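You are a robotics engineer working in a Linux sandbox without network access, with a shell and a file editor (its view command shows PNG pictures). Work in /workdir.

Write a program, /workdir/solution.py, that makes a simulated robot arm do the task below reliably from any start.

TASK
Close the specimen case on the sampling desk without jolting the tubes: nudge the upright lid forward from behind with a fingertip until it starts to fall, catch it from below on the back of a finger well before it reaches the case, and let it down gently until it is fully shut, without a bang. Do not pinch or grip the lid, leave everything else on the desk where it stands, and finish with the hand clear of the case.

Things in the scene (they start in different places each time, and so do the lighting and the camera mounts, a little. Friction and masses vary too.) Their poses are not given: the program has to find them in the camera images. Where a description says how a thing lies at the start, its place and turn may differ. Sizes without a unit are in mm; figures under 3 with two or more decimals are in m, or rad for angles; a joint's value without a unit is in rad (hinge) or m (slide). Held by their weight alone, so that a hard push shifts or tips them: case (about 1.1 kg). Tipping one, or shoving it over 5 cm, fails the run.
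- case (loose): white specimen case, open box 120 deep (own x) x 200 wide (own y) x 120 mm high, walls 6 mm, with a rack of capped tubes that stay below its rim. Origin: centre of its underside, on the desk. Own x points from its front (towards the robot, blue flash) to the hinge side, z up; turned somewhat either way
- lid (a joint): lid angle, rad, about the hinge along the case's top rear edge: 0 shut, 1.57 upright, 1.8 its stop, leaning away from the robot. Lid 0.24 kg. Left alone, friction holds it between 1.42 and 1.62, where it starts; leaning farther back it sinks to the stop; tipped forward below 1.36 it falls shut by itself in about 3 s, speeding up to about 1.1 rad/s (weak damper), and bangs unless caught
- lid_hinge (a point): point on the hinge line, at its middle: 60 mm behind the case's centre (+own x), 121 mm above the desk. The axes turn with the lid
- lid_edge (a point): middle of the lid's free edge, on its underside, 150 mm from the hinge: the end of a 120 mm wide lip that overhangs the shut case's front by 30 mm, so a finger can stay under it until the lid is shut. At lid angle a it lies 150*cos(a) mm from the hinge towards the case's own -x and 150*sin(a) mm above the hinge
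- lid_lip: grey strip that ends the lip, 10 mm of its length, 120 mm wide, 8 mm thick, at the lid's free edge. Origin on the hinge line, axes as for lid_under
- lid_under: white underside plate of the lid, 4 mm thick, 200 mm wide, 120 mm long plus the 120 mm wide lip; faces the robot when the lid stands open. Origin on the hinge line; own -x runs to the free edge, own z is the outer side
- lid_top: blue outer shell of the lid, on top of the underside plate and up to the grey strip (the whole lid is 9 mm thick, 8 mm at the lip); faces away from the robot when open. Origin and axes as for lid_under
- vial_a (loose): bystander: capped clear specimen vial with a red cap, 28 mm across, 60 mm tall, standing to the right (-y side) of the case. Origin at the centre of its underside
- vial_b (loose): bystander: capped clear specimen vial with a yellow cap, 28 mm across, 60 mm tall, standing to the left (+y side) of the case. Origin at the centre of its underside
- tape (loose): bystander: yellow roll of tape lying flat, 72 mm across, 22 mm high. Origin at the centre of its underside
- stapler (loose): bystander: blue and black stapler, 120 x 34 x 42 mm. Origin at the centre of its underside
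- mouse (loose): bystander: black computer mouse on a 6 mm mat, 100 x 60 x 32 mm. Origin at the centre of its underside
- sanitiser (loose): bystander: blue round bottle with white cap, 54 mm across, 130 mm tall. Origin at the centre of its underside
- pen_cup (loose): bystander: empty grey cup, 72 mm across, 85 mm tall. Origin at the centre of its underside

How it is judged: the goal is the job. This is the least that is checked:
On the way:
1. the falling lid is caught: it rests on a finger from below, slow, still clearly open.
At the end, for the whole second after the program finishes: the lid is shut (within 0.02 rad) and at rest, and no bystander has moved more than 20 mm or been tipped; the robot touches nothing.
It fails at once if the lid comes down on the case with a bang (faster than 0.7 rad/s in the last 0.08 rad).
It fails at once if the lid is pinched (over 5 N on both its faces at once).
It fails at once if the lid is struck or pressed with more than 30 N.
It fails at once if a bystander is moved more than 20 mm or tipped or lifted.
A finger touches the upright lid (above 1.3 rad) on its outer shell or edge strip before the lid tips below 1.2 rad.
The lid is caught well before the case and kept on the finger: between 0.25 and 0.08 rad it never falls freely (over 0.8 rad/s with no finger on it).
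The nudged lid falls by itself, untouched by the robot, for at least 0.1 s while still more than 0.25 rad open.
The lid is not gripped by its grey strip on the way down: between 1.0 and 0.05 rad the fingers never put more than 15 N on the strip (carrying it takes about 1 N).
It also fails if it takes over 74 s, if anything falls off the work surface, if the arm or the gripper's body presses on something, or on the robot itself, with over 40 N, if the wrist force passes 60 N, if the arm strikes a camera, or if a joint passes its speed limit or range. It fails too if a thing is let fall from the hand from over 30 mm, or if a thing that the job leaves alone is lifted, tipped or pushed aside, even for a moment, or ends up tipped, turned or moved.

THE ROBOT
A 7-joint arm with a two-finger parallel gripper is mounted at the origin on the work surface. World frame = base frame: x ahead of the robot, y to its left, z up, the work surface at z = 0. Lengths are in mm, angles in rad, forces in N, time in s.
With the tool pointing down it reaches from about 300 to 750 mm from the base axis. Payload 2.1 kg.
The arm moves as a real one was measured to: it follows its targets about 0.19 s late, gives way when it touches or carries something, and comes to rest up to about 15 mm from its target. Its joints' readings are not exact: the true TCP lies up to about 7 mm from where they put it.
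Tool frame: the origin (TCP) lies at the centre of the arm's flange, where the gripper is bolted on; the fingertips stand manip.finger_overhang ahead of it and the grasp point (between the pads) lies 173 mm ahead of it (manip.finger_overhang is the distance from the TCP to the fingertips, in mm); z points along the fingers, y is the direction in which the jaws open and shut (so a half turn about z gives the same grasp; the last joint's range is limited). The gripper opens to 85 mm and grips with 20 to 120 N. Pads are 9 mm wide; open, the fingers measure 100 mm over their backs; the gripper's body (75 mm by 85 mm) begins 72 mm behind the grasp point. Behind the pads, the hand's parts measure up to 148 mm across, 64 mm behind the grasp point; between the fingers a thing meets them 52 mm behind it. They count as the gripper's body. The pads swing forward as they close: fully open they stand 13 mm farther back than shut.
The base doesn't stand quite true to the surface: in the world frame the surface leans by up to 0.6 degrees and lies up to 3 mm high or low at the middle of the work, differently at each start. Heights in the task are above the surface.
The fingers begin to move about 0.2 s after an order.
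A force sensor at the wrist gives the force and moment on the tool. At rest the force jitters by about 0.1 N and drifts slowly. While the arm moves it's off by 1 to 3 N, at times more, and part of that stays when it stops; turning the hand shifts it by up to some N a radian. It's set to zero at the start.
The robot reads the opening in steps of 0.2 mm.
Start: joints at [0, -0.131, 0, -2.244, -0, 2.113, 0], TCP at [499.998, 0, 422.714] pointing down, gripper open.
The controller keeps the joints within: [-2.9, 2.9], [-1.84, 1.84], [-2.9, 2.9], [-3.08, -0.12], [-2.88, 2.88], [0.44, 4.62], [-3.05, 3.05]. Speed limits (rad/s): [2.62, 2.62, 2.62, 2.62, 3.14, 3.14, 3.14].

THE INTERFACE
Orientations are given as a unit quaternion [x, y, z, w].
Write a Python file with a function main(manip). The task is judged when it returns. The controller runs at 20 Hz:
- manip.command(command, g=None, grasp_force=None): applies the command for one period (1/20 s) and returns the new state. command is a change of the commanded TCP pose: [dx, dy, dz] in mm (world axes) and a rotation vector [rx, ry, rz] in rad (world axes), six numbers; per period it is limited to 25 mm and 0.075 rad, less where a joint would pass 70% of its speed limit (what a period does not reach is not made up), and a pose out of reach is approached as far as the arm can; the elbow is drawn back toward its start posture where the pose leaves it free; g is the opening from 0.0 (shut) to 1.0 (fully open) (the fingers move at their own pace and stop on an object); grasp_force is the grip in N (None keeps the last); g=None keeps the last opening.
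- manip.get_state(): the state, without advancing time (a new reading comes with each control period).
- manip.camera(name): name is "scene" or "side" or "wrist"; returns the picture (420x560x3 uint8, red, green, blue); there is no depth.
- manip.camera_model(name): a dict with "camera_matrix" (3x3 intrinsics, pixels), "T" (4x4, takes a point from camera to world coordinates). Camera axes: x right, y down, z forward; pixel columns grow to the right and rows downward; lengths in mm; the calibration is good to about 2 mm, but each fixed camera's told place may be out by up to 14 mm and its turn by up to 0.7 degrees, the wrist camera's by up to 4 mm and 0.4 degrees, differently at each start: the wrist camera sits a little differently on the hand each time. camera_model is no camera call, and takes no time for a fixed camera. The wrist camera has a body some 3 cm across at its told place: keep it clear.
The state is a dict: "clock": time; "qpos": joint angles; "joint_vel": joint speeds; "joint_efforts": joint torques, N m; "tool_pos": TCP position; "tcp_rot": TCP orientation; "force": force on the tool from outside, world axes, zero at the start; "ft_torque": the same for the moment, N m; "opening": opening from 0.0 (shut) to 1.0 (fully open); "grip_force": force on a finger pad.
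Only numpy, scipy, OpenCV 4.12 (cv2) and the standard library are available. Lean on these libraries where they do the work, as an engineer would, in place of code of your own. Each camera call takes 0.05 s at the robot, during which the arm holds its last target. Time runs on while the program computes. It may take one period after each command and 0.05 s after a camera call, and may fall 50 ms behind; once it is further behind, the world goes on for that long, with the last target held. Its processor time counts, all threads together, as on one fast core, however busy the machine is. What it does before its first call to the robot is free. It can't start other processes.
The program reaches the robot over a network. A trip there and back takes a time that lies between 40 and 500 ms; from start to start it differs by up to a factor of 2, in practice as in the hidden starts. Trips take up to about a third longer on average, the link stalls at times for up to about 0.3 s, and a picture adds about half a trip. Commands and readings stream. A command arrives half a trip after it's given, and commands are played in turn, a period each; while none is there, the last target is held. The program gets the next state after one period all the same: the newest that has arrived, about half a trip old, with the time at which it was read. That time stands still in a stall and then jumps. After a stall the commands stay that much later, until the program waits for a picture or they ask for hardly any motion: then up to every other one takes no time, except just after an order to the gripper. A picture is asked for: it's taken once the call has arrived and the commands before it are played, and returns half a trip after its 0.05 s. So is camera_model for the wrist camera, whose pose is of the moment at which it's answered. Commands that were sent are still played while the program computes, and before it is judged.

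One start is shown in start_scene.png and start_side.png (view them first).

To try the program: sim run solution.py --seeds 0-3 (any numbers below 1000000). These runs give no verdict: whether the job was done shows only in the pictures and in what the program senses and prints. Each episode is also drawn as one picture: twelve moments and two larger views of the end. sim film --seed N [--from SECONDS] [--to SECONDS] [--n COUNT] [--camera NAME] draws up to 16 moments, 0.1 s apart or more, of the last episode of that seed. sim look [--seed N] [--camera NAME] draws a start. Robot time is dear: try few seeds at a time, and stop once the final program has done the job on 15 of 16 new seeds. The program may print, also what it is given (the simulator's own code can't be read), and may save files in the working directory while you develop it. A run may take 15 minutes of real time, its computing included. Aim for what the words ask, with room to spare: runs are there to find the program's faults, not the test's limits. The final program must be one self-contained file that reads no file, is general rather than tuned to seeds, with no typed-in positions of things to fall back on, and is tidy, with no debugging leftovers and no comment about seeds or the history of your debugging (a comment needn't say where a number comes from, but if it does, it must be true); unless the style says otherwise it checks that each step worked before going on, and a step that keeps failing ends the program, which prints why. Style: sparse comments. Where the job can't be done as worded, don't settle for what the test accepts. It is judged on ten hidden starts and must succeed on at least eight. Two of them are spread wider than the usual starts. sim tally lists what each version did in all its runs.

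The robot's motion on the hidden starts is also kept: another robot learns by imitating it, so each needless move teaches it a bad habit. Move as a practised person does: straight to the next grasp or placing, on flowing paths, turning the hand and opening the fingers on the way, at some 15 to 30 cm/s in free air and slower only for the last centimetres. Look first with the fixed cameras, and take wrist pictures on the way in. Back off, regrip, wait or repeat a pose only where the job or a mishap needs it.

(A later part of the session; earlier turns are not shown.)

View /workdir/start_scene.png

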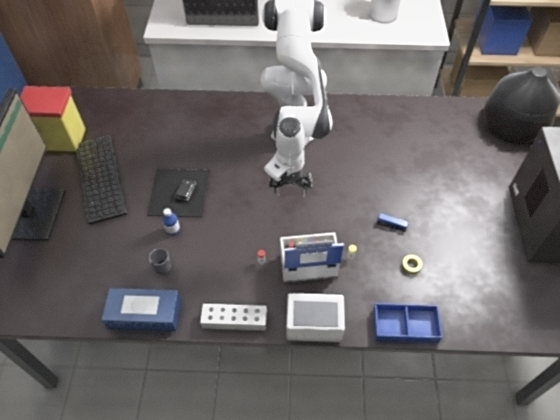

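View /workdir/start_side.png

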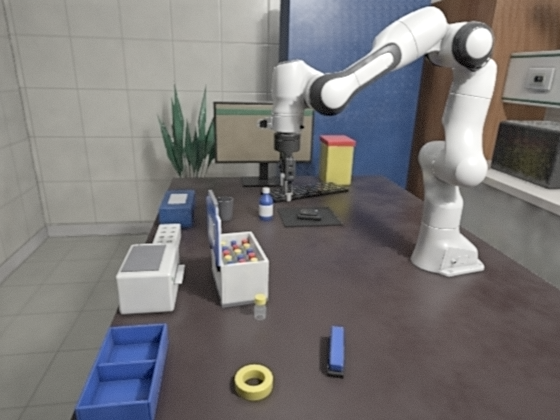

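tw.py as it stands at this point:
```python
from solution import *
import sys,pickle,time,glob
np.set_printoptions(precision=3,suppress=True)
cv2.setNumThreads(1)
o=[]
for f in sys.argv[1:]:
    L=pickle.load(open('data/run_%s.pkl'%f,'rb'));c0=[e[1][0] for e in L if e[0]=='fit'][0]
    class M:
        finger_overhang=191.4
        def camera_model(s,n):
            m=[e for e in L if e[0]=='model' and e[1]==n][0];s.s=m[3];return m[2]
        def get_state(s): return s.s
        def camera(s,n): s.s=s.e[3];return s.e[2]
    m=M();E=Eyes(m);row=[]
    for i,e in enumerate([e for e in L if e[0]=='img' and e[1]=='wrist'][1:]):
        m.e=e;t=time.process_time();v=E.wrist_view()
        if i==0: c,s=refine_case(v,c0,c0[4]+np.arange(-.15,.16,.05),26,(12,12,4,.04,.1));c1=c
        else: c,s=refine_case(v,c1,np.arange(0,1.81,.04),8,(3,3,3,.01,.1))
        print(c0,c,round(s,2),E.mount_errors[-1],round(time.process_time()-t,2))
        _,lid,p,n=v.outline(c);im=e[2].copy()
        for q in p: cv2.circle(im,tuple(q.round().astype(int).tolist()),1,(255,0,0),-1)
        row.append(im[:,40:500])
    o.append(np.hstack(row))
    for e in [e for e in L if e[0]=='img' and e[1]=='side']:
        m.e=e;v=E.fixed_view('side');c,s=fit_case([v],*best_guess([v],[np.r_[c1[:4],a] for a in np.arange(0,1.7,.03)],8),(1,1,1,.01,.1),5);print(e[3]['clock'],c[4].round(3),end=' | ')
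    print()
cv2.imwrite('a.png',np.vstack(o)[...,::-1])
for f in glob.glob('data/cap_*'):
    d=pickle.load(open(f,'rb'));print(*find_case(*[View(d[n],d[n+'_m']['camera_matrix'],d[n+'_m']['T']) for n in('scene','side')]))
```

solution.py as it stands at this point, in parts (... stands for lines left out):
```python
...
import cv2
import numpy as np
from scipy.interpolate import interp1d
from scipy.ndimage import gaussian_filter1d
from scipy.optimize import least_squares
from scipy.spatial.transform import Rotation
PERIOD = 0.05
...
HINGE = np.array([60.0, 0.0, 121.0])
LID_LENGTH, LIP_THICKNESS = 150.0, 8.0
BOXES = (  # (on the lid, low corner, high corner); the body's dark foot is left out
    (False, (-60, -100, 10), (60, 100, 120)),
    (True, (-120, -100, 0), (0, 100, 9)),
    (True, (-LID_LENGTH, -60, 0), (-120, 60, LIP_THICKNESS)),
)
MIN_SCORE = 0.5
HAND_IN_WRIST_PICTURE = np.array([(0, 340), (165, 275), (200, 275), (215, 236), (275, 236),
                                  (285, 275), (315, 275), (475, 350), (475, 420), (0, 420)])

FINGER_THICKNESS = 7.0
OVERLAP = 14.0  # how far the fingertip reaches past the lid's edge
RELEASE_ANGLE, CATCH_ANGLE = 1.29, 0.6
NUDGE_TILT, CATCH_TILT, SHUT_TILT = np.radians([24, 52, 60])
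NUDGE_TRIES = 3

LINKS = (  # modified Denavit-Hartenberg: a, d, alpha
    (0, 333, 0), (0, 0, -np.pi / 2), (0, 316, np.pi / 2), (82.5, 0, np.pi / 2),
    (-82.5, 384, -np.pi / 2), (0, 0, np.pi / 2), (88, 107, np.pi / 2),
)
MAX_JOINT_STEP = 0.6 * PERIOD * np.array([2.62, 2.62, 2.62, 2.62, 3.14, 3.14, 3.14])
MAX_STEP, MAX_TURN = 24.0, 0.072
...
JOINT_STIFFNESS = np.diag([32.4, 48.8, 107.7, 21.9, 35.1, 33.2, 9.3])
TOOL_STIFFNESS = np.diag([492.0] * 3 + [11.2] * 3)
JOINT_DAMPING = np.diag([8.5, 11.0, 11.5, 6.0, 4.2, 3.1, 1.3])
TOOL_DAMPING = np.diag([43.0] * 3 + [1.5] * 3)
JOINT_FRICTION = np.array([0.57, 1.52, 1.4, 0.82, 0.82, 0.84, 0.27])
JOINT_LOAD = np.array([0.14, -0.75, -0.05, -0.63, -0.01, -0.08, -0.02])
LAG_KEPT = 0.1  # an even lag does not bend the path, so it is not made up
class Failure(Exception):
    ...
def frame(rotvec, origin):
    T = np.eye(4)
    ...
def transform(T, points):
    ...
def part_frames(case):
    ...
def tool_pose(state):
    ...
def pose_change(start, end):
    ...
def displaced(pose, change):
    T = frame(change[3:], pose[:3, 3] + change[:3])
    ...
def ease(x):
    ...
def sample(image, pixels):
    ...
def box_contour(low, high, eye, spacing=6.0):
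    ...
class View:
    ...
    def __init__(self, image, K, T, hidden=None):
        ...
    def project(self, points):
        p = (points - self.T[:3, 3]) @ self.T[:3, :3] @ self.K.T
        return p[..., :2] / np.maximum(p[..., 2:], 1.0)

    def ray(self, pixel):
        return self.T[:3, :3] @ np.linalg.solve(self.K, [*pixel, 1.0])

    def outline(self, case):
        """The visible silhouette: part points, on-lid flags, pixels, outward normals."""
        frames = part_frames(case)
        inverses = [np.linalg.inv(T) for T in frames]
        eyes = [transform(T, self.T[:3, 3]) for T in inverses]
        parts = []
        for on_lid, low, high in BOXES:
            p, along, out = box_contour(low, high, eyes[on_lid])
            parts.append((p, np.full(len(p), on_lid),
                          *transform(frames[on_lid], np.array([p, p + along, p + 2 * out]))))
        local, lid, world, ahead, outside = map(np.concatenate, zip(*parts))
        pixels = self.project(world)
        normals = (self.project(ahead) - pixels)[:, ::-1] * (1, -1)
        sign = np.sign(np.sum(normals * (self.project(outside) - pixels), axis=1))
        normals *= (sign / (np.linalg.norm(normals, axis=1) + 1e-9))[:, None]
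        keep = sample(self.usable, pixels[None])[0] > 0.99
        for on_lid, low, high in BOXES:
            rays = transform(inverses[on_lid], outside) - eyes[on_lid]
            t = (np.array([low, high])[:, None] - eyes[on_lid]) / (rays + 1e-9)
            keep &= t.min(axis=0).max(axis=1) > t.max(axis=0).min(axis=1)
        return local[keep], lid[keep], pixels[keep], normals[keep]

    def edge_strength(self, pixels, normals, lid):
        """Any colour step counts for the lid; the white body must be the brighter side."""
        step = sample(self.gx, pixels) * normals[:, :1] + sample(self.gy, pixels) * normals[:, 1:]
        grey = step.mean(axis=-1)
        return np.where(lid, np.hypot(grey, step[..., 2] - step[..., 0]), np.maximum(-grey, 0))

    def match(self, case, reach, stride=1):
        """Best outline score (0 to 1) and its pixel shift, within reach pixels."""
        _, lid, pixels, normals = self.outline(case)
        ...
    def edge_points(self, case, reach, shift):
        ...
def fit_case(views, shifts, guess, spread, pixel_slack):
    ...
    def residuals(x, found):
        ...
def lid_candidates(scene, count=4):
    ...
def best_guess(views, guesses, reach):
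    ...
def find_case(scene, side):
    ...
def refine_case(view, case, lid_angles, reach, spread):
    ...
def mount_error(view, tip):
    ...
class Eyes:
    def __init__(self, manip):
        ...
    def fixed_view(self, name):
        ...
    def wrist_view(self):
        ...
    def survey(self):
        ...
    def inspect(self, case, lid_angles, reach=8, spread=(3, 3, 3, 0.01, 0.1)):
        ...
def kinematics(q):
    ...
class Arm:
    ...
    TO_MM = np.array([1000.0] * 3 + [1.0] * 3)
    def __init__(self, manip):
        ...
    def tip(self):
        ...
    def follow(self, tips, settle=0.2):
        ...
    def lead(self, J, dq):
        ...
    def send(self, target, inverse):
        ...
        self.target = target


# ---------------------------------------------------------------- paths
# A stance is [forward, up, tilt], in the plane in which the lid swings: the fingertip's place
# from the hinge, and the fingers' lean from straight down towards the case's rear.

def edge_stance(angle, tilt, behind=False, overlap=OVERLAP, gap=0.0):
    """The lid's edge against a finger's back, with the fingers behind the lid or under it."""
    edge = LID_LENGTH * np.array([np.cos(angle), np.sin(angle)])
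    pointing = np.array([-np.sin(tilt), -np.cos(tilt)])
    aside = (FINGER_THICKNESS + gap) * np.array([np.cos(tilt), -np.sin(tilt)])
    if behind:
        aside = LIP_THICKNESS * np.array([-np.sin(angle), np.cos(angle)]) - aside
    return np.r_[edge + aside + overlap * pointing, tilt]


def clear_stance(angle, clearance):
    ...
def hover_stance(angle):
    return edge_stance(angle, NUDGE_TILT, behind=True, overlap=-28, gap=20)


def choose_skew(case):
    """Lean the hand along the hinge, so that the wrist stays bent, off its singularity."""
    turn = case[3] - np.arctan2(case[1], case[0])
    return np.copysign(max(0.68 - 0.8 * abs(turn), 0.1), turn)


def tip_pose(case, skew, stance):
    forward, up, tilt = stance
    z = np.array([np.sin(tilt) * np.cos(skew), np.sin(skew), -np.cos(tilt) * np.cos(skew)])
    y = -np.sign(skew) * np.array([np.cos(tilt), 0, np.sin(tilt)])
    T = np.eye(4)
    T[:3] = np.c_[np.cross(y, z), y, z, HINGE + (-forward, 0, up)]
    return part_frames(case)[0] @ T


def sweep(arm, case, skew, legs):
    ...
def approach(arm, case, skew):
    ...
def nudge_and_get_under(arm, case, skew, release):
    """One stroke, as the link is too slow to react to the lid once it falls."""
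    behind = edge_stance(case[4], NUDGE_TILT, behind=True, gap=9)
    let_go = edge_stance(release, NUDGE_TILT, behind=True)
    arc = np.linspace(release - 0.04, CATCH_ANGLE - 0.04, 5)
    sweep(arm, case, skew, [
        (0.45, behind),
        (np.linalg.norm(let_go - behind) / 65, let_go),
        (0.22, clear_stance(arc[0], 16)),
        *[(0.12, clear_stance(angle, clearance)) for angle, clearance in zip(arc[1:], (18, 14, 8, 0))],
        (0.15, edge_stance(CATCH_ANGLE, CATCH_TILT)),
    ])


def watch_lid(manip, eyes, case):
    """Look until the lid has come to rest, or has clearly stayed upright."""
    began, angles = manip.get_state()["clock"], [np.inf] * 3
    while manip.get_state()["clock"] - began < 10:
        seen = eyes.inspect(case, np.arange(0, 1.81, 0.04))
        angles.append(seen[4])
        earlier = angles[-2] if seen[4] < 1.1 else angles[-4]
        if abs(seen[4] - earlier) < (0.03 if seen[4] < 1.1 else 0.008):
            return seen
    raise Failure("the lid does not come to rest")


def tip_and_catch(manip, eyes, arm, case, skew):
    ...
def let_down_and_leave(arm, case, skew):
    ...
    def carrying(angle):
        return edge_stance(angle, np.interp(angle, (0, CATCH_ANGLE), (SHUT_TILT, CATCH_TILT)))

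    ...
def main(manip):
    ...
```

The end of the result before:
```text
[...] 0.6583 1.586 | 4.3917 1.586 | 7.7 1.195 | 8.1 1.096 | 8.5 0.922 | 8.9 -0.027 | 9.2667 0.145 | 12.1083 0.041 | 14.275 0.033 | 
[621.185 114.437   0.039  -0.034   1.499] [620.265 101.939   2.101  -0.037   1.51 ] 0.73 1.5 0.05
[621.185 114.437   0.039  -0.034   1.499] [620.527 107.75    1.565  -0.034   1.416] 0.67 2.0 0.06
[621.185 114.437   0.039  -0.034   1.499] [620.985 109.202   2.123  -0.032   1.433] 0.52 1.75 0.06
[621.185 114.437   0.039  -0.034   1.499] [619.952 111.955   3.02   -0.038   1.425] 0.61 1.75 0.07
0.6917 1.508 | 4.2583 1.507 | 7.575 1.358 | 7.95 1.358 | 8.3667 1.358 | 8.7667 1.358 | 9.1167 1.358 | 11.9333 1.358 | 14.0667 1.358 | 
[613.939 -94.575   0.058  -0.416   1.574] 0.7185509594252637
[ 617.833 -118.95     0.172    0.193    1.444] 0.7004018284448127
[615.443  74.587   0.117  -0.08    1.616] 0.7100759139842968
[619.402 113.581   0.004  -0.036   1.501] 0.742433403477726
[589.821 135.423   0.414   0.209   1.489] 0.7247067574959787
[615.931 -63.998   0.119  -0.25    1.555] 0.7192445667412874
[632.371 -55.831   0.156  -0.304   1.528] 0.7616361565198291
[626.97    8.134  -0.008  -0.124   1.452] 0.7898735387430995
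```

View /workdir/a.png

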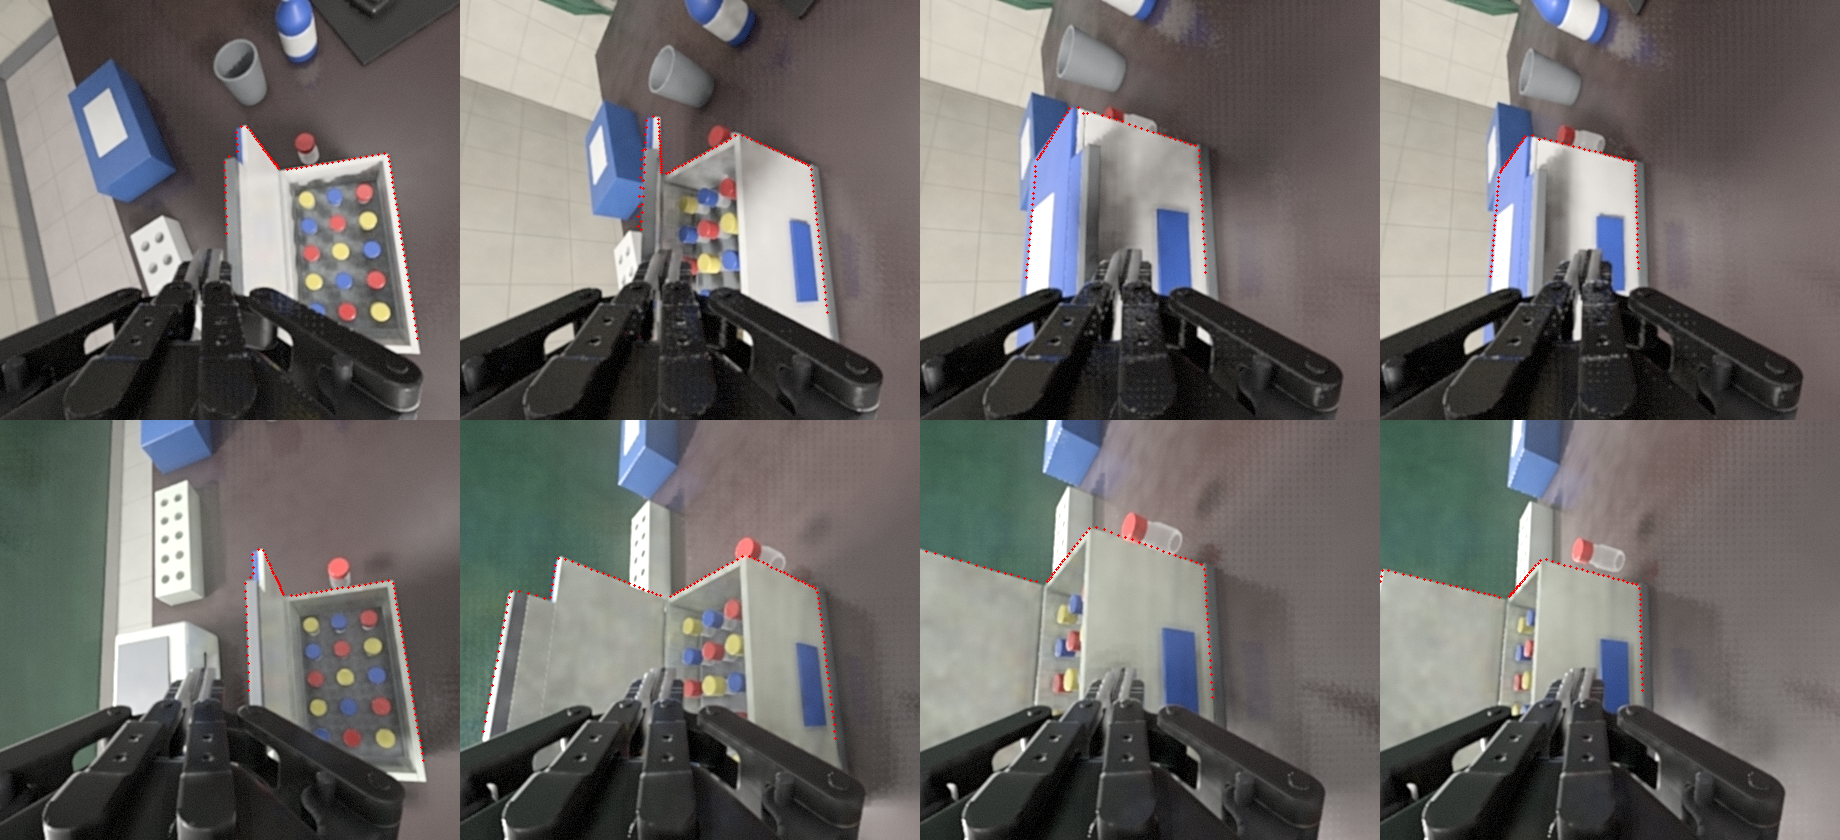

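```bash
cd /workdir; python3 - <<'E'
s=open('solution.py').read()
a=s.index('BOXES = (');b=s.index('MIN_SCORE')
s=s[:a]+'''BOXES = (  # (on the lid, colour, low corner, high corner); the body's dark foot is left out
    (False, "white", (-60, -100, 10), (60, 100, 121)),
    (True, "white", (-120, -100, 0), (0, 100, 4)),
    (True, "blue", (-120, -100, 4), (0, 100, 9)),
    (True, "white", (-140, -60, 0), (-120, 60, 4)),
    (True, "blue", (-140, -60, 4), (-120, 60, LIP_THICKNESS)),
    (True, "grey", (-LID_LENGTH, -60, 0), (-140, 60, LIP_THICKNESS)),
)
'''+s[b:]
a=s.index('    def ray(');b=s.index('    def edge_strength')
s=s[:a]+'''    def outline(self, case):
        """Visible colour borders: points on the parts, on-lid flags, pixels, outward normals."""
        frames = part_frames(case)
        inverses = [np.linalg.inv(T) for T in frames]
        eyes = [transform(T, self.T[:3, 3]) for T in inverses]
        parts = []
        for on_lid, colour, low, high in BOXES:
            p, along, out = box_contour(low, high, eyes[on_lid])
            parts.append((p, np.full(len(p), on_lid), np.full(len(p), colour),
                          *transform(frames[on_lid], np.array([p, p + along, p + 0.5 * out]))))
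        local, lid, colours, world, ahead, outside = map(np.concatenate, zip(*parts))
        pixels = self.project(world)
        normals = (self.project(ahead) - pixels)[:, ::-1] * (1, -1)
        sign = np.sign(np.sum(normals * (self.project(outside) - pixels), axis=1))
        normals *= (sign / (np.linalg.norm(normals, axis=1) + 1e-9))[:, None]
        nearest, same_colour = np.full(len(world), np.inf), np.zeros(len(world), bool)
        for on_lid, colour, low, high in BOXES:
            rays = transform(inverses[on_lid], outside) - eyes[on_lid]
            t = (np.array([low, high])[:, None] - eyes[on_lid]) / (rays + 1e-9)
            entry = t.min(axis=0).max(axis=1)
            hit = entry < np.minimum(t.max(axis=0).min(axis=1), nearest)
            nearest[hit], same_colour[hit] = entry[hit], colours[hit] == colour
        keep = (nearest > 0.99) & ~same_colour & (sample(self.usable, pixels[None])[0] > 0.99)
        return local[keep], lid[keep], pixels[keep], normals[keep]

'''+s[b:]
open('solution.py','w').write(s)
E
OMP_NUM_THREADS=1 python3 tw.py 655798 677109
cat > an.py <<'E'
from solution import *
import sys,pickle,glob,os
np.set_printoptions(precision=2,suppress=True,linewidth=220)
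files=sorted(glob.glob('data/run_*'),key=os.path.getmtime)[-int(sys.argv[1]):] if len(sys.argv[1])<3 else ['data/run_%s.pkl'%n for n in sys.argv[1:]]
rows=[]
for f in files:
    L=pickle.load(open(f,'rb'));m=[e for e in L if e[0]=='model' and e[1]=='wrist'][0];X=np.linalg.inv(tool_pose(m[3]))@m[2]['T']
    segs=[];prev=None;ims=[];fits=[];me=[]
    for e in L:
        if e[0]=='img': last=e
        if e[0]=='fit':
            c=e[1][0];fits.append((last[3]['clock'],*c,e[1][1]))
            if last[1]=='wrist':
                T=tool_pose(last[3]);v=View(last[2],m[2]['camera_matrix'],T@X);me.append(mount_error(v,T@frame((0,0,0),(0,0,191.4))));v.T[:3,3]-=np.median(me)*T[:3,1]
                im=last[2].copy()
                for q in v.outline(c)[2][::2]: cv2.circle(im,tuple(q.round().astype(int).tolist()),1,(255,0,0),-1)
                ims.append(im[60:360,50:450])
        if e[0]=='cmd' and prev!='cmd': segs.append([]);cs=c
        if segs and (e[0]=='cmd' or e[0]=='img' and prev=='cmd'):
            s=e[-1];p=(np.linalg.inv(part_frames(cs)[0])@tool_pose(s))@[0,0,191.4,1];segs[-1].append((s['clock'],60-p[0],p[2]-121,p[1],np.linalg.norm(s['force'])))
        prev=e[0]
    F=np.array(fits);print(f,'case',F[1,1:6],'fix-wrist',(F[0]-F[1])[1:6],'catch-hover',(F[-2]-F[1])[1:4]@frame((0,0,F[1,4]),0)[:3,:3],'mount',np.array(me));print('   t',F[:,0],'a',F[:,5],'score',F[:,6])
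    pl=np.full((300,420,3),255,np.uint8);P=lambda u,v:np.c_[90+1.3*np.array(u),250-1.3*np.array(v)].astype(np.int32)
    a=np.linspace(0,1.7,50);cv2.polylines(pl,[P(150*np.cos(a),150*np.sin(a)),P([0,120,120],[0,0,-60])],False,(150,150,150))
    for s in segs: s=np.array(s);cv2.polylines(pl,[P(s[:,1],s[:,2])],False,(0,0,255))
    if len(segs)>2:
        s=np.array(segs[-2]);t=np.arange(s[0,0],s[-1,0],.01);u,v=[np.interp(t,s[:,0],s[:,k]) for k in(1,2)]
        cu,cv=u+7*np.cos(.42),v-7*np.sin(.42);ins=np.hypot(cu,cv)<150.2;i=np.where(ins[:-1]&~ins[1:])[0][0]
        r=np.hypot(u,v);j=i+20+np.argmax(r[i+20:]<146);e=np.array(segs[-1]);k=np.argmax(e[:,2]<-13)
        tt=lambda z:np.interp(-z,-e[:e[:,2].argmin(),2],e[:e[:,2].argmin(),0])
        print('   release %.3f rmin %.1f transit %.2f rmax %.1f catch r %.1f | lower r %.1f..%.1f land u %.1f w %.2f vmin %.1f lat %.1f F %.1f'%(np.arctan2(cv[i],cu[i])-.053,r[:i].min(),t[j]-t[i],r[i:j].max(),r[-1],np.hypot(*e[:k,1:3].T).min(),np.hypot(*e[:k,1:3].T).max(),e[k,1],.08/(tt(-13)-tt(-1)),e[:,2].min(),abs(e[:,3]).max(),e[:,4].max()),[len(s) for s in segs])
    rows.append(np.hstack([ims[0],ims[-2],ims[-1],pl]))
for i in range(0,len(rows),4): cv2.imwrite('an%d.png'%(i//4),np.vstack(rows[i:i+4])[...,::-1])
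E
cat solution.py logwrap.py > dev.py; sim run dev.py --seeds 1-3; python3 an.py 3
```

View /workdir/an0.png

```text
[619.771 -98.509   0.036  -0.414   1.576] [ 620.515 -114.757    2.093   -0.405    1.596] 0.81 -2.0 0.11
[619.771 -98.509   0.036  -0.414   1.576] [ 624.792 -109.243    3.336   -0.399    0.581] 0.7 -1.75 0.15
[619.771 -98.509   0.036  -0.414   1.576] [ 626.481 -106.884    5.466   -0.405   -0.004] 0.65 -2.0 0.12
[619.771 -98.509   0.036  -0.414   1.576] [ 628.715 -109.101    2.324   -0.404    0.014] 0.64 -2.25 0.14
0.6583 1.59 | 4.3917 1.585 | 7.7 1.199 | 8.1 1.098 | 8.5 0.927 | 8.9 0.759 | 9.2667 0.559 | 12.1083 0.03 | 14.275 0.022 | 
[621.185 114.437   0.039  -0.034   1.499] [620.371 102.113   1.766  -0.039   1.512] 0.7 1.5 0.08
[621.185 114.437   0.039  -0.034   1.499] [620.338 108.395   1.686  -0.033   1.404] 0.68 2.0 0.12
[621.185 114.437   0.039  -0.034   1.499] [620.865 110.112   2.167  -0.034   1.417] 0.52 1.75 0.11
[621.185 114.437   0.039  -0.034   1.499] [619.585 112.404   3.215  -0.04    1.419] 0.63 1.75 0.12
0.6917 1.554 | 4.2583 1.554 | 7.575 1.368 | 7.95 1.363 | 8.3667 1.367 | 8.7667 1.362 | 9.1167 1.363 | 11.9333 1.363 | 14.0667 1.361 | 
[613.717 -99.289  -0.047  -0.434   1.587] 0.6649170956723618
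[ 619.247 -118.968    0.243    0.184    1.394] 0.6904464082103172
[618.703  76.717   0.187  -0.099   1.6  ] 0.6860265716754523
[620.228 115.472   0.196  -0.036   1.49 ] 0.7043888061228722
[591.353 135.016   0.474   0.204   1.467] 0.6886324699285902
[616.885 -61.466   0.214  -0.258   1.545] 0.669981828011004
[631.778 -59.571   0.053  -0.325   1.541] 0.6768116401832363
[629.372   9.243   0.257  -0.131   1.43 ] 0.7337026262534507
seed 1: ran (13.57 s, 1.07 s of it while the program computed)
  peaks (forces smoothed over 0.04 s; joint_speed as a share of its limit): {'wrist_N': 2.16, 'joint_speed': 0.6}
  printed:
    Caught the lid at 0.62 rad.
    The lid is shut.
    data/run_677109.pkl
seed 2: ran (12.97 s, 1.28 s of it while the program computed)
  peaks (forces smoothed over 0.04 s; joint_speed as a share of its limit): {'wrist_N': 1.99, 'joint_speed': 0.53}
  printed:
    Caught the lid at 0.60 rad.
    The lid is shut.
    data/run_658585.pkl
seed 3: ran (13.33 s, 1.27 s of it while the program computed)
  peaks (forces smoothed over 0.04 s; joint_speed as a share of its limit): {'wrist_N': 2.07, 'joint_speed': 0.57}
  printed:
    Caught the lid at 0.56 rad.
    The lid is shut.
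    data/run_667270.pkl
seed 1 drawn, picture: /workdir/pics/film_13_1.png
seed 2 drawn, picture: /workdir/pics/film_13_2.png
seed 3 drawn, picture: /workdir/pics/film_13_3.png
3 run
data/run_667270.pkl case [ 614.14 -125.33    0.08    0.19    1.46] fix-wrist [ 5.09  6.47  0.16 -0.   -0.07] catch-hover [-0.6   3.63 -1.23] mount [-0.75 -1.   -1.   -1.   -1.   -1.25]
   t [ 0.73  3.77  6.49  6.92  7.32  7.75 11.89] a [1.39 1.46 0.85 0.6  0.56 0.56 0.01] score [0.69 0.67 0.56 0.63 0.66 0.66 0.61]
   release 1.208 rmin 137.6 transit 0.68 rmax 171.2 catch r 135.9 | lower r 135.4..143.4 land u 142.8 w 0.16 vmin -24.8 lat 2.3 F 2.2 [40, 47, 74]
data/run_677109.pkl case [621.7  100.3    2.35  -0.03   1.52] fix-wrist [-1.5  15.03 -2.15 -0.   -0.02] catch-hover [-1.2   7.35 -2.31] mount [1.25 2.   2.   2.   2.  ]
   t [ 0.8   4.07  6.97  7.45  7.95 12.11] a [1.49 1.52 0.91 0.62 0.62 0.01] score [0.7  0.7  0.62 0.54 0.53 0.5 ]
   release 1.217 rmin 139.0 transit 0.73 rmax 171.7 catch r 137.3 | lower r 136.7..143.7 land u 142.5 w 0.15 vmin -24.0 lat 7.1 F 3.0 [43, 50, 74]
data/run_658585.pkl case [631.93 -83.38   1.95  -0.29   1.55] fix-wrist [-0.14 23.76 -1.89 -0.03 -0.01] catch-hover [-0.84  7.63 -0.89] mount [-1.75 -1.75 -1.75 -1.5  -1.5  -1.75]
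   t [ 0.68  3.6   6.53  6.85  7.17  7.53 11.62] a [1.54 1.55 0.97 0.82 0.6  0.6  0.01] score [0.68 0.8  0.68 0.65 0.69 0.69 0.66]
   release 1.217 rmin 140.1 transit 0.82 rmax 171.6 catch r 137.9 | lower r 136.1..143.6 land u 142.6 w 0.14 vmin -24.5 lat 5.3 F 2.4 [37, 53, 74]
```

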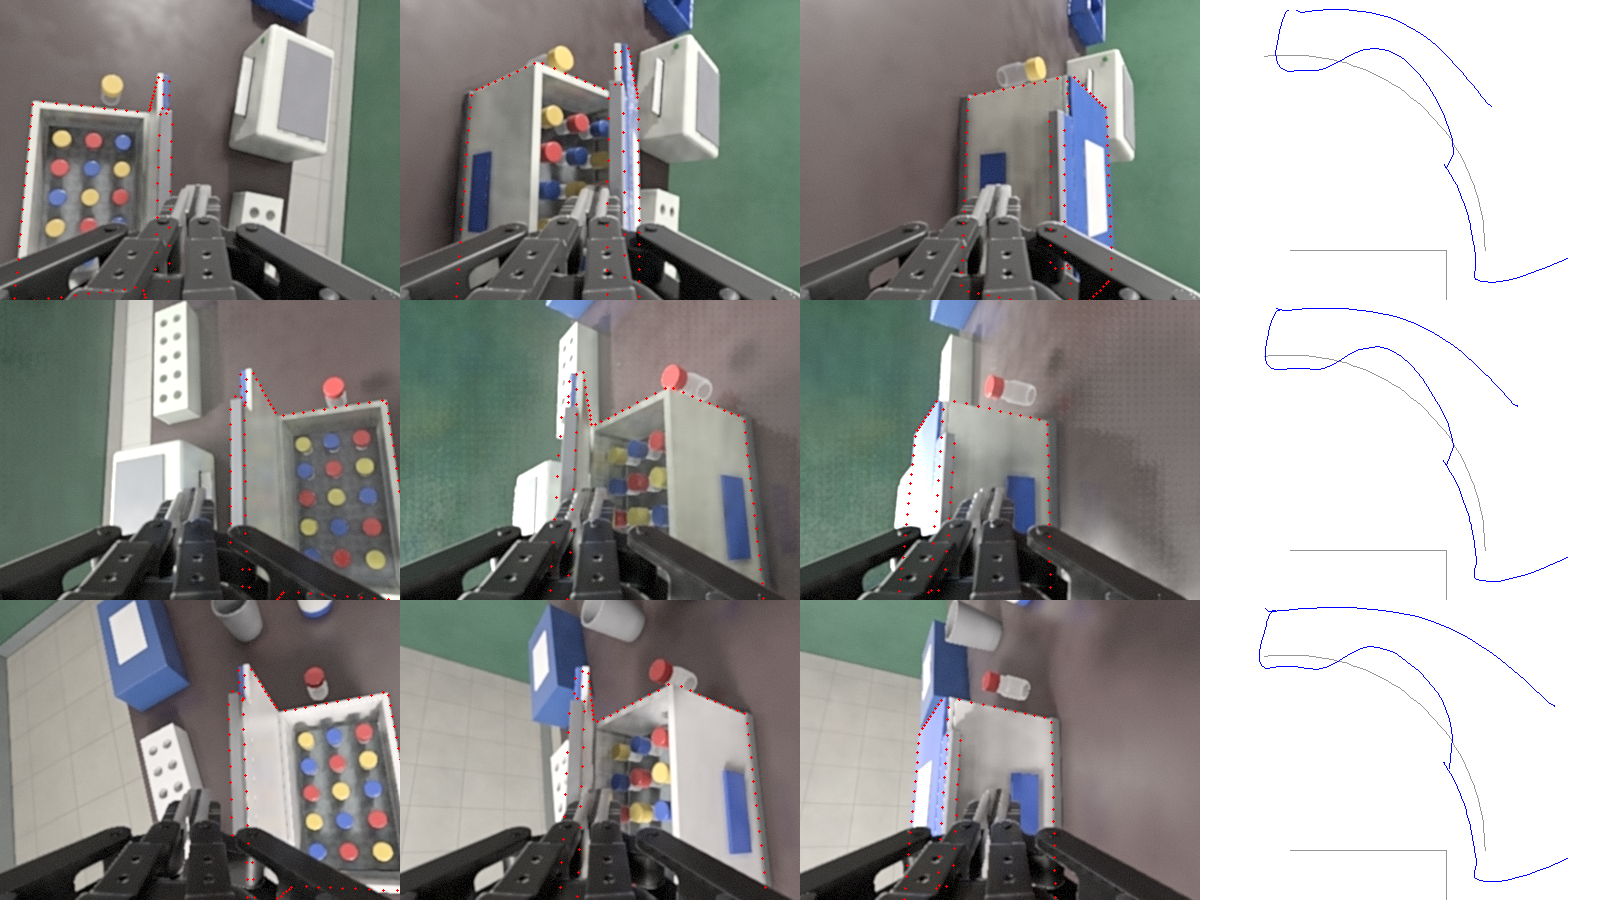

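```bash
cd /workdir; python3 - <<'E'
s=open('solution.py').read()
a=s.index('    arc = np.linspace(release');b=s.index('def watch_lid')
s=s[:a]+'''    arc = np.linspace(release - 0.14, CATCH_ANGLE - 0.04, 4)
    sweep(arm, case, skew, [
        (0.45, behind),
        (np.linalg.norm(let_go - behind) / 65, let_go),
        (0.22, edge_stance(release, NUDGE_TILT, behind=True, overlap=-14)),
        *[(0.13, clear_stance(angle, clearance)) for angle, clearance in zip(arc, (17, 13, 7, -2))],
        (0.15, edge_stance(CATCH_ANGLE, CATCH_TILT)),
    ])


'''+s[b:]
s=s.replace('1.29, 0.6','1.31, 0.6')
open('solution.py','w').write(s)
E
cat > probe.py <<'E'

def main(manip):
    eyes, arm = Eyes(manip), Arm(manip)
    case = eyes.survey(); skew = choose_skew(case); approach(arm, case, skew)
    case = tip_and_catch(manip, eyes, arm, case, skew); print('skew',skew)
    sweep(arm,case,skew,[(.5,edge_stance(.8,1.15,overlap=14)),(.5,edge_stance(.8,1.15,overlap=32)),(1,edge_stance(.4,.8,overlap=32))])
    for ov in range(32,-3,-2):
        sweep(arm,case,skew,[(.3,edge_stance(.4,.8,overlap=ov))])
        c=eyes.inspect(case,np.arange(0,.8,.04))
        e=(np.linalg.inv(arm.tip())@part_frames(c)[1]);p=e@[-150,0,0,1];p=p[:3]-e[:3,1]*p[0]/e[0,1]
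        print(ov,'a %.3f along %.1f proj %.1f up %.1f'%(c[4],-p[2],-p[2]*np.cos(skew),abs(p[1])),manip.get_state()['force'].round(1))
        if -p[2]*np.cos(skew)<4: break
    sweep(arm,case,skew,[(.5,edge_stance(.45,.95))])
    let_down_and_leave(arm, case, skew)
E
cat solution.py probe.py logwrap.py > dev.py; sim run dev.py --seeds 5-5
python3 -c "
import pickle,cv2,numpy as np
o=[]
for n in ('658585','677109','657993'):
  d=pickle.load(open('data/cap_%s.pkl'%n,'rb'));o.append(cv2.resize(d['wrist'][240:330,80:400],None,fx=5,fy=5,interpolation=cv2.INTER_CUBIC))
cv2.imwrite('b.png',np.vstack(o)[...,::-1])"
```

View /workdir/b.png

```text
seed 5: ran (36.08 s, 2.05 s of it while the program computed)
  peaks (forces smoothed over 0.04 s; joint_speed as a share of its limit): {'wrist_N': 2.71, 'joint_speed': 0.42}
  printed:
    skew -0.5626891560480725
    32 a 0.410 along 41.8 proj 35.4 up 12.6 [-2.3  0.6 -0.6]
    30 a 0.482 along 41.2 proj 34.9 up 20.1 [-0.6  0.1 -1.5]
    28 a 0.477 along 37.9 proj 32.1 up 19.9 [-1.2 -0.3 -1.3]
    26 a 0.418 along 34.5 proj 29.2 up 12.5 [-0.2 -0.6 -1.8]
    24 a 0.418 along 32.5 proj 27.5 up 12.6 [-0.5 -0.  -2. ]
    22 a 0.417 along 30.1 proj 25.5 up 12.5 [-0.4  0.  -1.9]
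    20 a 0.416 along 27.9 proj 23.6 up 12.5 [ 0.  -0.1 -1.4]
    18 a 0.416 along 25.7 proj 21.8 up 12.4 [ 0.2 -0.7 -1.2]
    16 a 0.412 along 22.2 proj 18.7 up 11.6 [-0.5 -0.1 -1.2]
    14 a 0.404 along 19.3 proj 16.3 up 10.4 [-1.3 -0.2 -1.4]
    12 a 0.370 along 15.1 proj 12.8 up 6.2 [-0.4 -0.7 -2. ]
    10 a 0.372 along 12.5 proj 10.6 up 6.4 [-0.5 -0.5 -1.7]
    8 a 0.371 along 10.0 proj 8.5 up 6.3 [-0.5 -0.5 -2. ]
    6 a 0.373 along 7.2 proj 6.1 up 6.4 [-0.6 -0.1 -1.7]
    4 a 0.372 along 4.6 proj 3.9 up 6.4 [-0.6 -0.7 -1.8]
    data/run_658057.pkl
seed 5 drawn, picture: /workdir/pics/film_14_5.png
1 run
```

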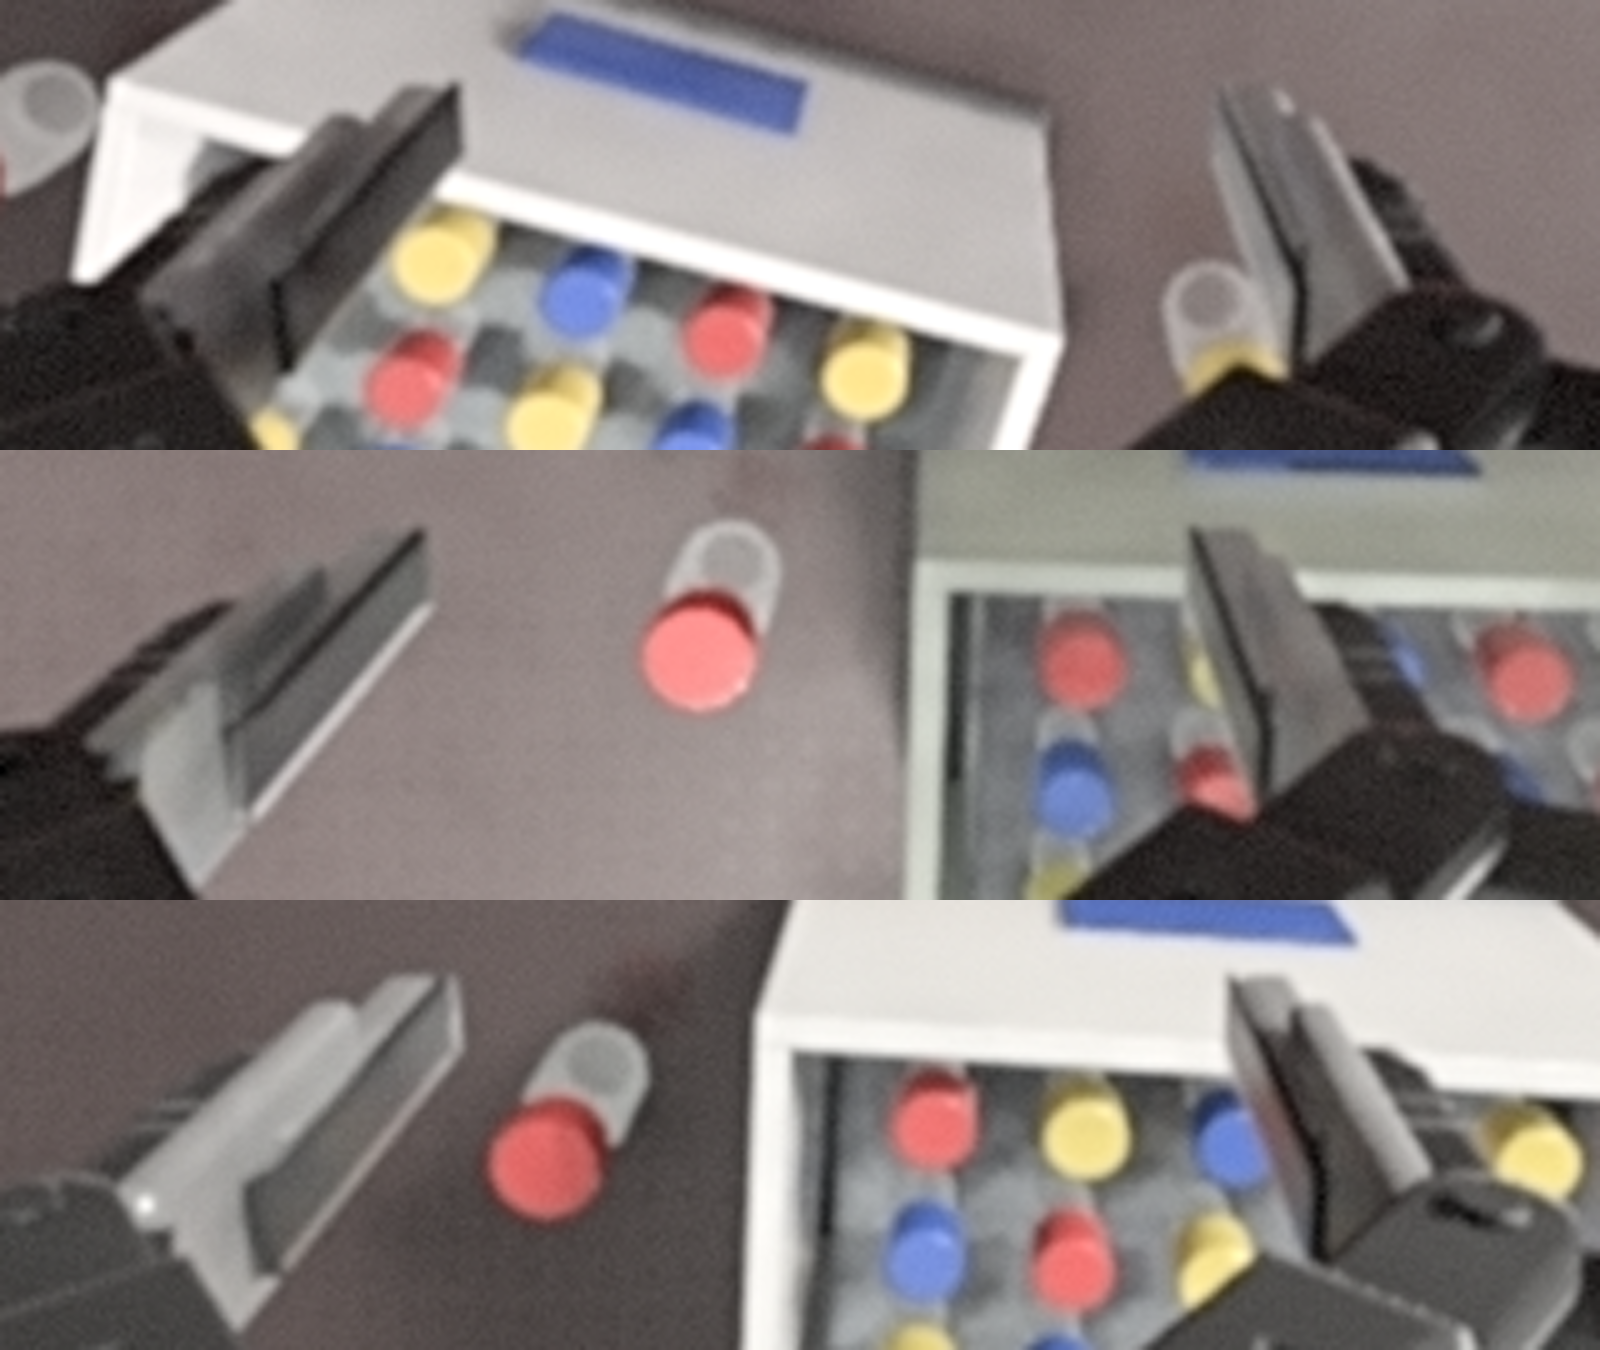

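```bash
cd /workdir; mv data/run_658057.pkl data/probe_658057.pkl; python3 - <<'E'
s=open('solution.py').read()
def rep(a,b):
    global s
    assert a in s,a
    s=s.replace(a,b)
rep('''FINGER_THICKNESS = 7.0
OVERLAP = 14.0  # how far the fingertip reaches past the lid's edge
''','''FINGER_THICKNESS = 6.3
STEP_BEHIND_TIP, STEP_HALF_WIDTH = 21.0, 6.0  # the step on a finger's back
''')
rep('''def edge_stance(angle, tilt, behind=False, overlap=OVERLAP, gap=0.0):
    """The lid's edge against a finger's back, with the fingers behind the lid or under it."""''','''def edge_stance(angle, tilt, overlap, behind=False, gap=0.0):
    """The fingertip overlap mm past the lid's edge, under the lid or behind it."""''')
rep('behind=True, overlap=-28, gap=20)','-28, behind=True, gap=20)')
rep('''def tip_pose(''','''def flat_length(skew):
    """The overlap at which the lid's edge would meet the step, off which it could drop."""
    return STEP_BEHIND_TIP * np.cos(skew) - STEP_HALF_WIDTH * abs(np.sin(skew))


def tip_pose(''')
rep('''    behind = edge_stance(case[4], NUDGE_TILT, behind=True, gap=9)
    let_go = edge_stance(release, NUDGE_TILT, behind=True)
''','''    flat = flat_length(skew)
    behind = edge_stance(case[4], NUDGE_TILT, flat - 2, behind=True, gap=9)
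    let_go = edge_stance(release, NUDGE_TILT, flat - 2, behind=True)
''')
rep('behind=True, overlap=-14)','-14, behind=True)')
rep('edge_stance(CATCH_ANGLE, CATCH_TILT)','edge_stance(CATCH_ANGLE, CATCH_TILT, flat - 3)')
rep('''        return edge_stance(angle, np.interp(angle, (0, CATCH_ANGLE), (SHUT_TILT, CATCH_TILT)))
''','''        left = angle / CATCH_ANGLE
        tilt = SHUT_TILT + left * (CATCH_TILT - SHUT_TILT)
        return edge_stance(angle, tilt, flat_length(skew) - 1.5 - 2.5 * left)
''')
rep('MIN_SCORE = 0.5','MIN_SCORE = 0.4')
open('solution.py','w').write(s)
E
cat > stress.py <<'E'
from solution import *
import sys,pickle,glob,time,os
from multiprocessing import Pool
np.set_printoptions(precision=2,suppress=True,linewidth=220);cv2.setNumThreads(1)
def job(f):
    rng=np.random.default_rng(0)
    L=pickle.load(open(f,'rb'));c0=[e[1][0] for e in L if e[0]=='fit']
    if len(c0)<3: return ''
    class M:
        finger_overhang=191.4
        def camera_model(s,n):
            m=[e for e in L if e[0]=='model' and e[1]==n][0];s.s=m[3];return m[2]
        def get_state(s): return s.s
        def camera(s,n): s.s=s.e[3];return s.e[2]
    m=M();E=Eyes(m);W=[e for e in L if e[0]=='img' and e[1]=='wrist'];m.e=W[0];R=[];t=time.process_time()
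    for i in range(20):
        g=c0[1]+rng.uniform(-1,1,5)*(20,30,7,.04,.1)
        try: R.append(E.look_down(g) if hasattr(E,'look_down') else E.inspect(g,g[4]+np.arange(-.15,.16,.05),40,(12,12,4,.04,.1)))
        except Failure: R.append(g*0)
    R=abs(np.array(R)-np.median(R,0));o='%s bad %d max %s %.2fs'%(f[9:15],(R/(3,6,4,.02,.03)>1).any(1).sum(),R.max(0),(time.process_time()-t)/20)
    for e,c in zip(W[-2:],c0[-2:]):
        m.e=e;v=E.wrist_view();A=np.arange(0,1.81,.04);S=np.array([v.match(np.r_[c0[1][:4],a],8,2)[0] for a in A]);near=abs(A-c[4])<.1
        o+=' | a %.2f %.2f rival %.2f at %.2f'%(c[4],S[near].max(),S[~near].max(),A[~near][S[~near].argmax()])
    return o+' end-catch %s'%((c0[-1]-c0[-2])[:3]@frame((0,0,c0[1][3]),0)[:3,:3])
print('\n'.join(Pool(4).map(job,sorted(glob.glob('data/run_*'),key=os.path.getmtime))))
E
OMP_NUM_THREADS=1 python3 stress.py
```

```text

667270 bad 12 max [12.98 59.57  7.73  0.04  0.09] 0.15s | a 0.56 0.64 rival 0.51 at 0.44 | a 0.01 0.59 rival 0.47 at 0.12 end-catch [-2.3   4.38 -1.57]
677109 bad 8 max [0.81 2.94 7.8  0.01 0.09] 0.16s | a 0.62 0.50 rival 0.47 at 0.72 | a 0.01 0.44 rival 0.33 at 0.20 end-catch [0.01 3.68 2.43]
658585 bad 8 max [17.13  8.37 11.86  0.03  0.12] 0.17s | a 0.60 0.64 rival 0.51 at 0.72 | a 0.01 0.63 rival 0.52 at 0.16 end-catch [ 1.08  2.39 -0.22]
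```

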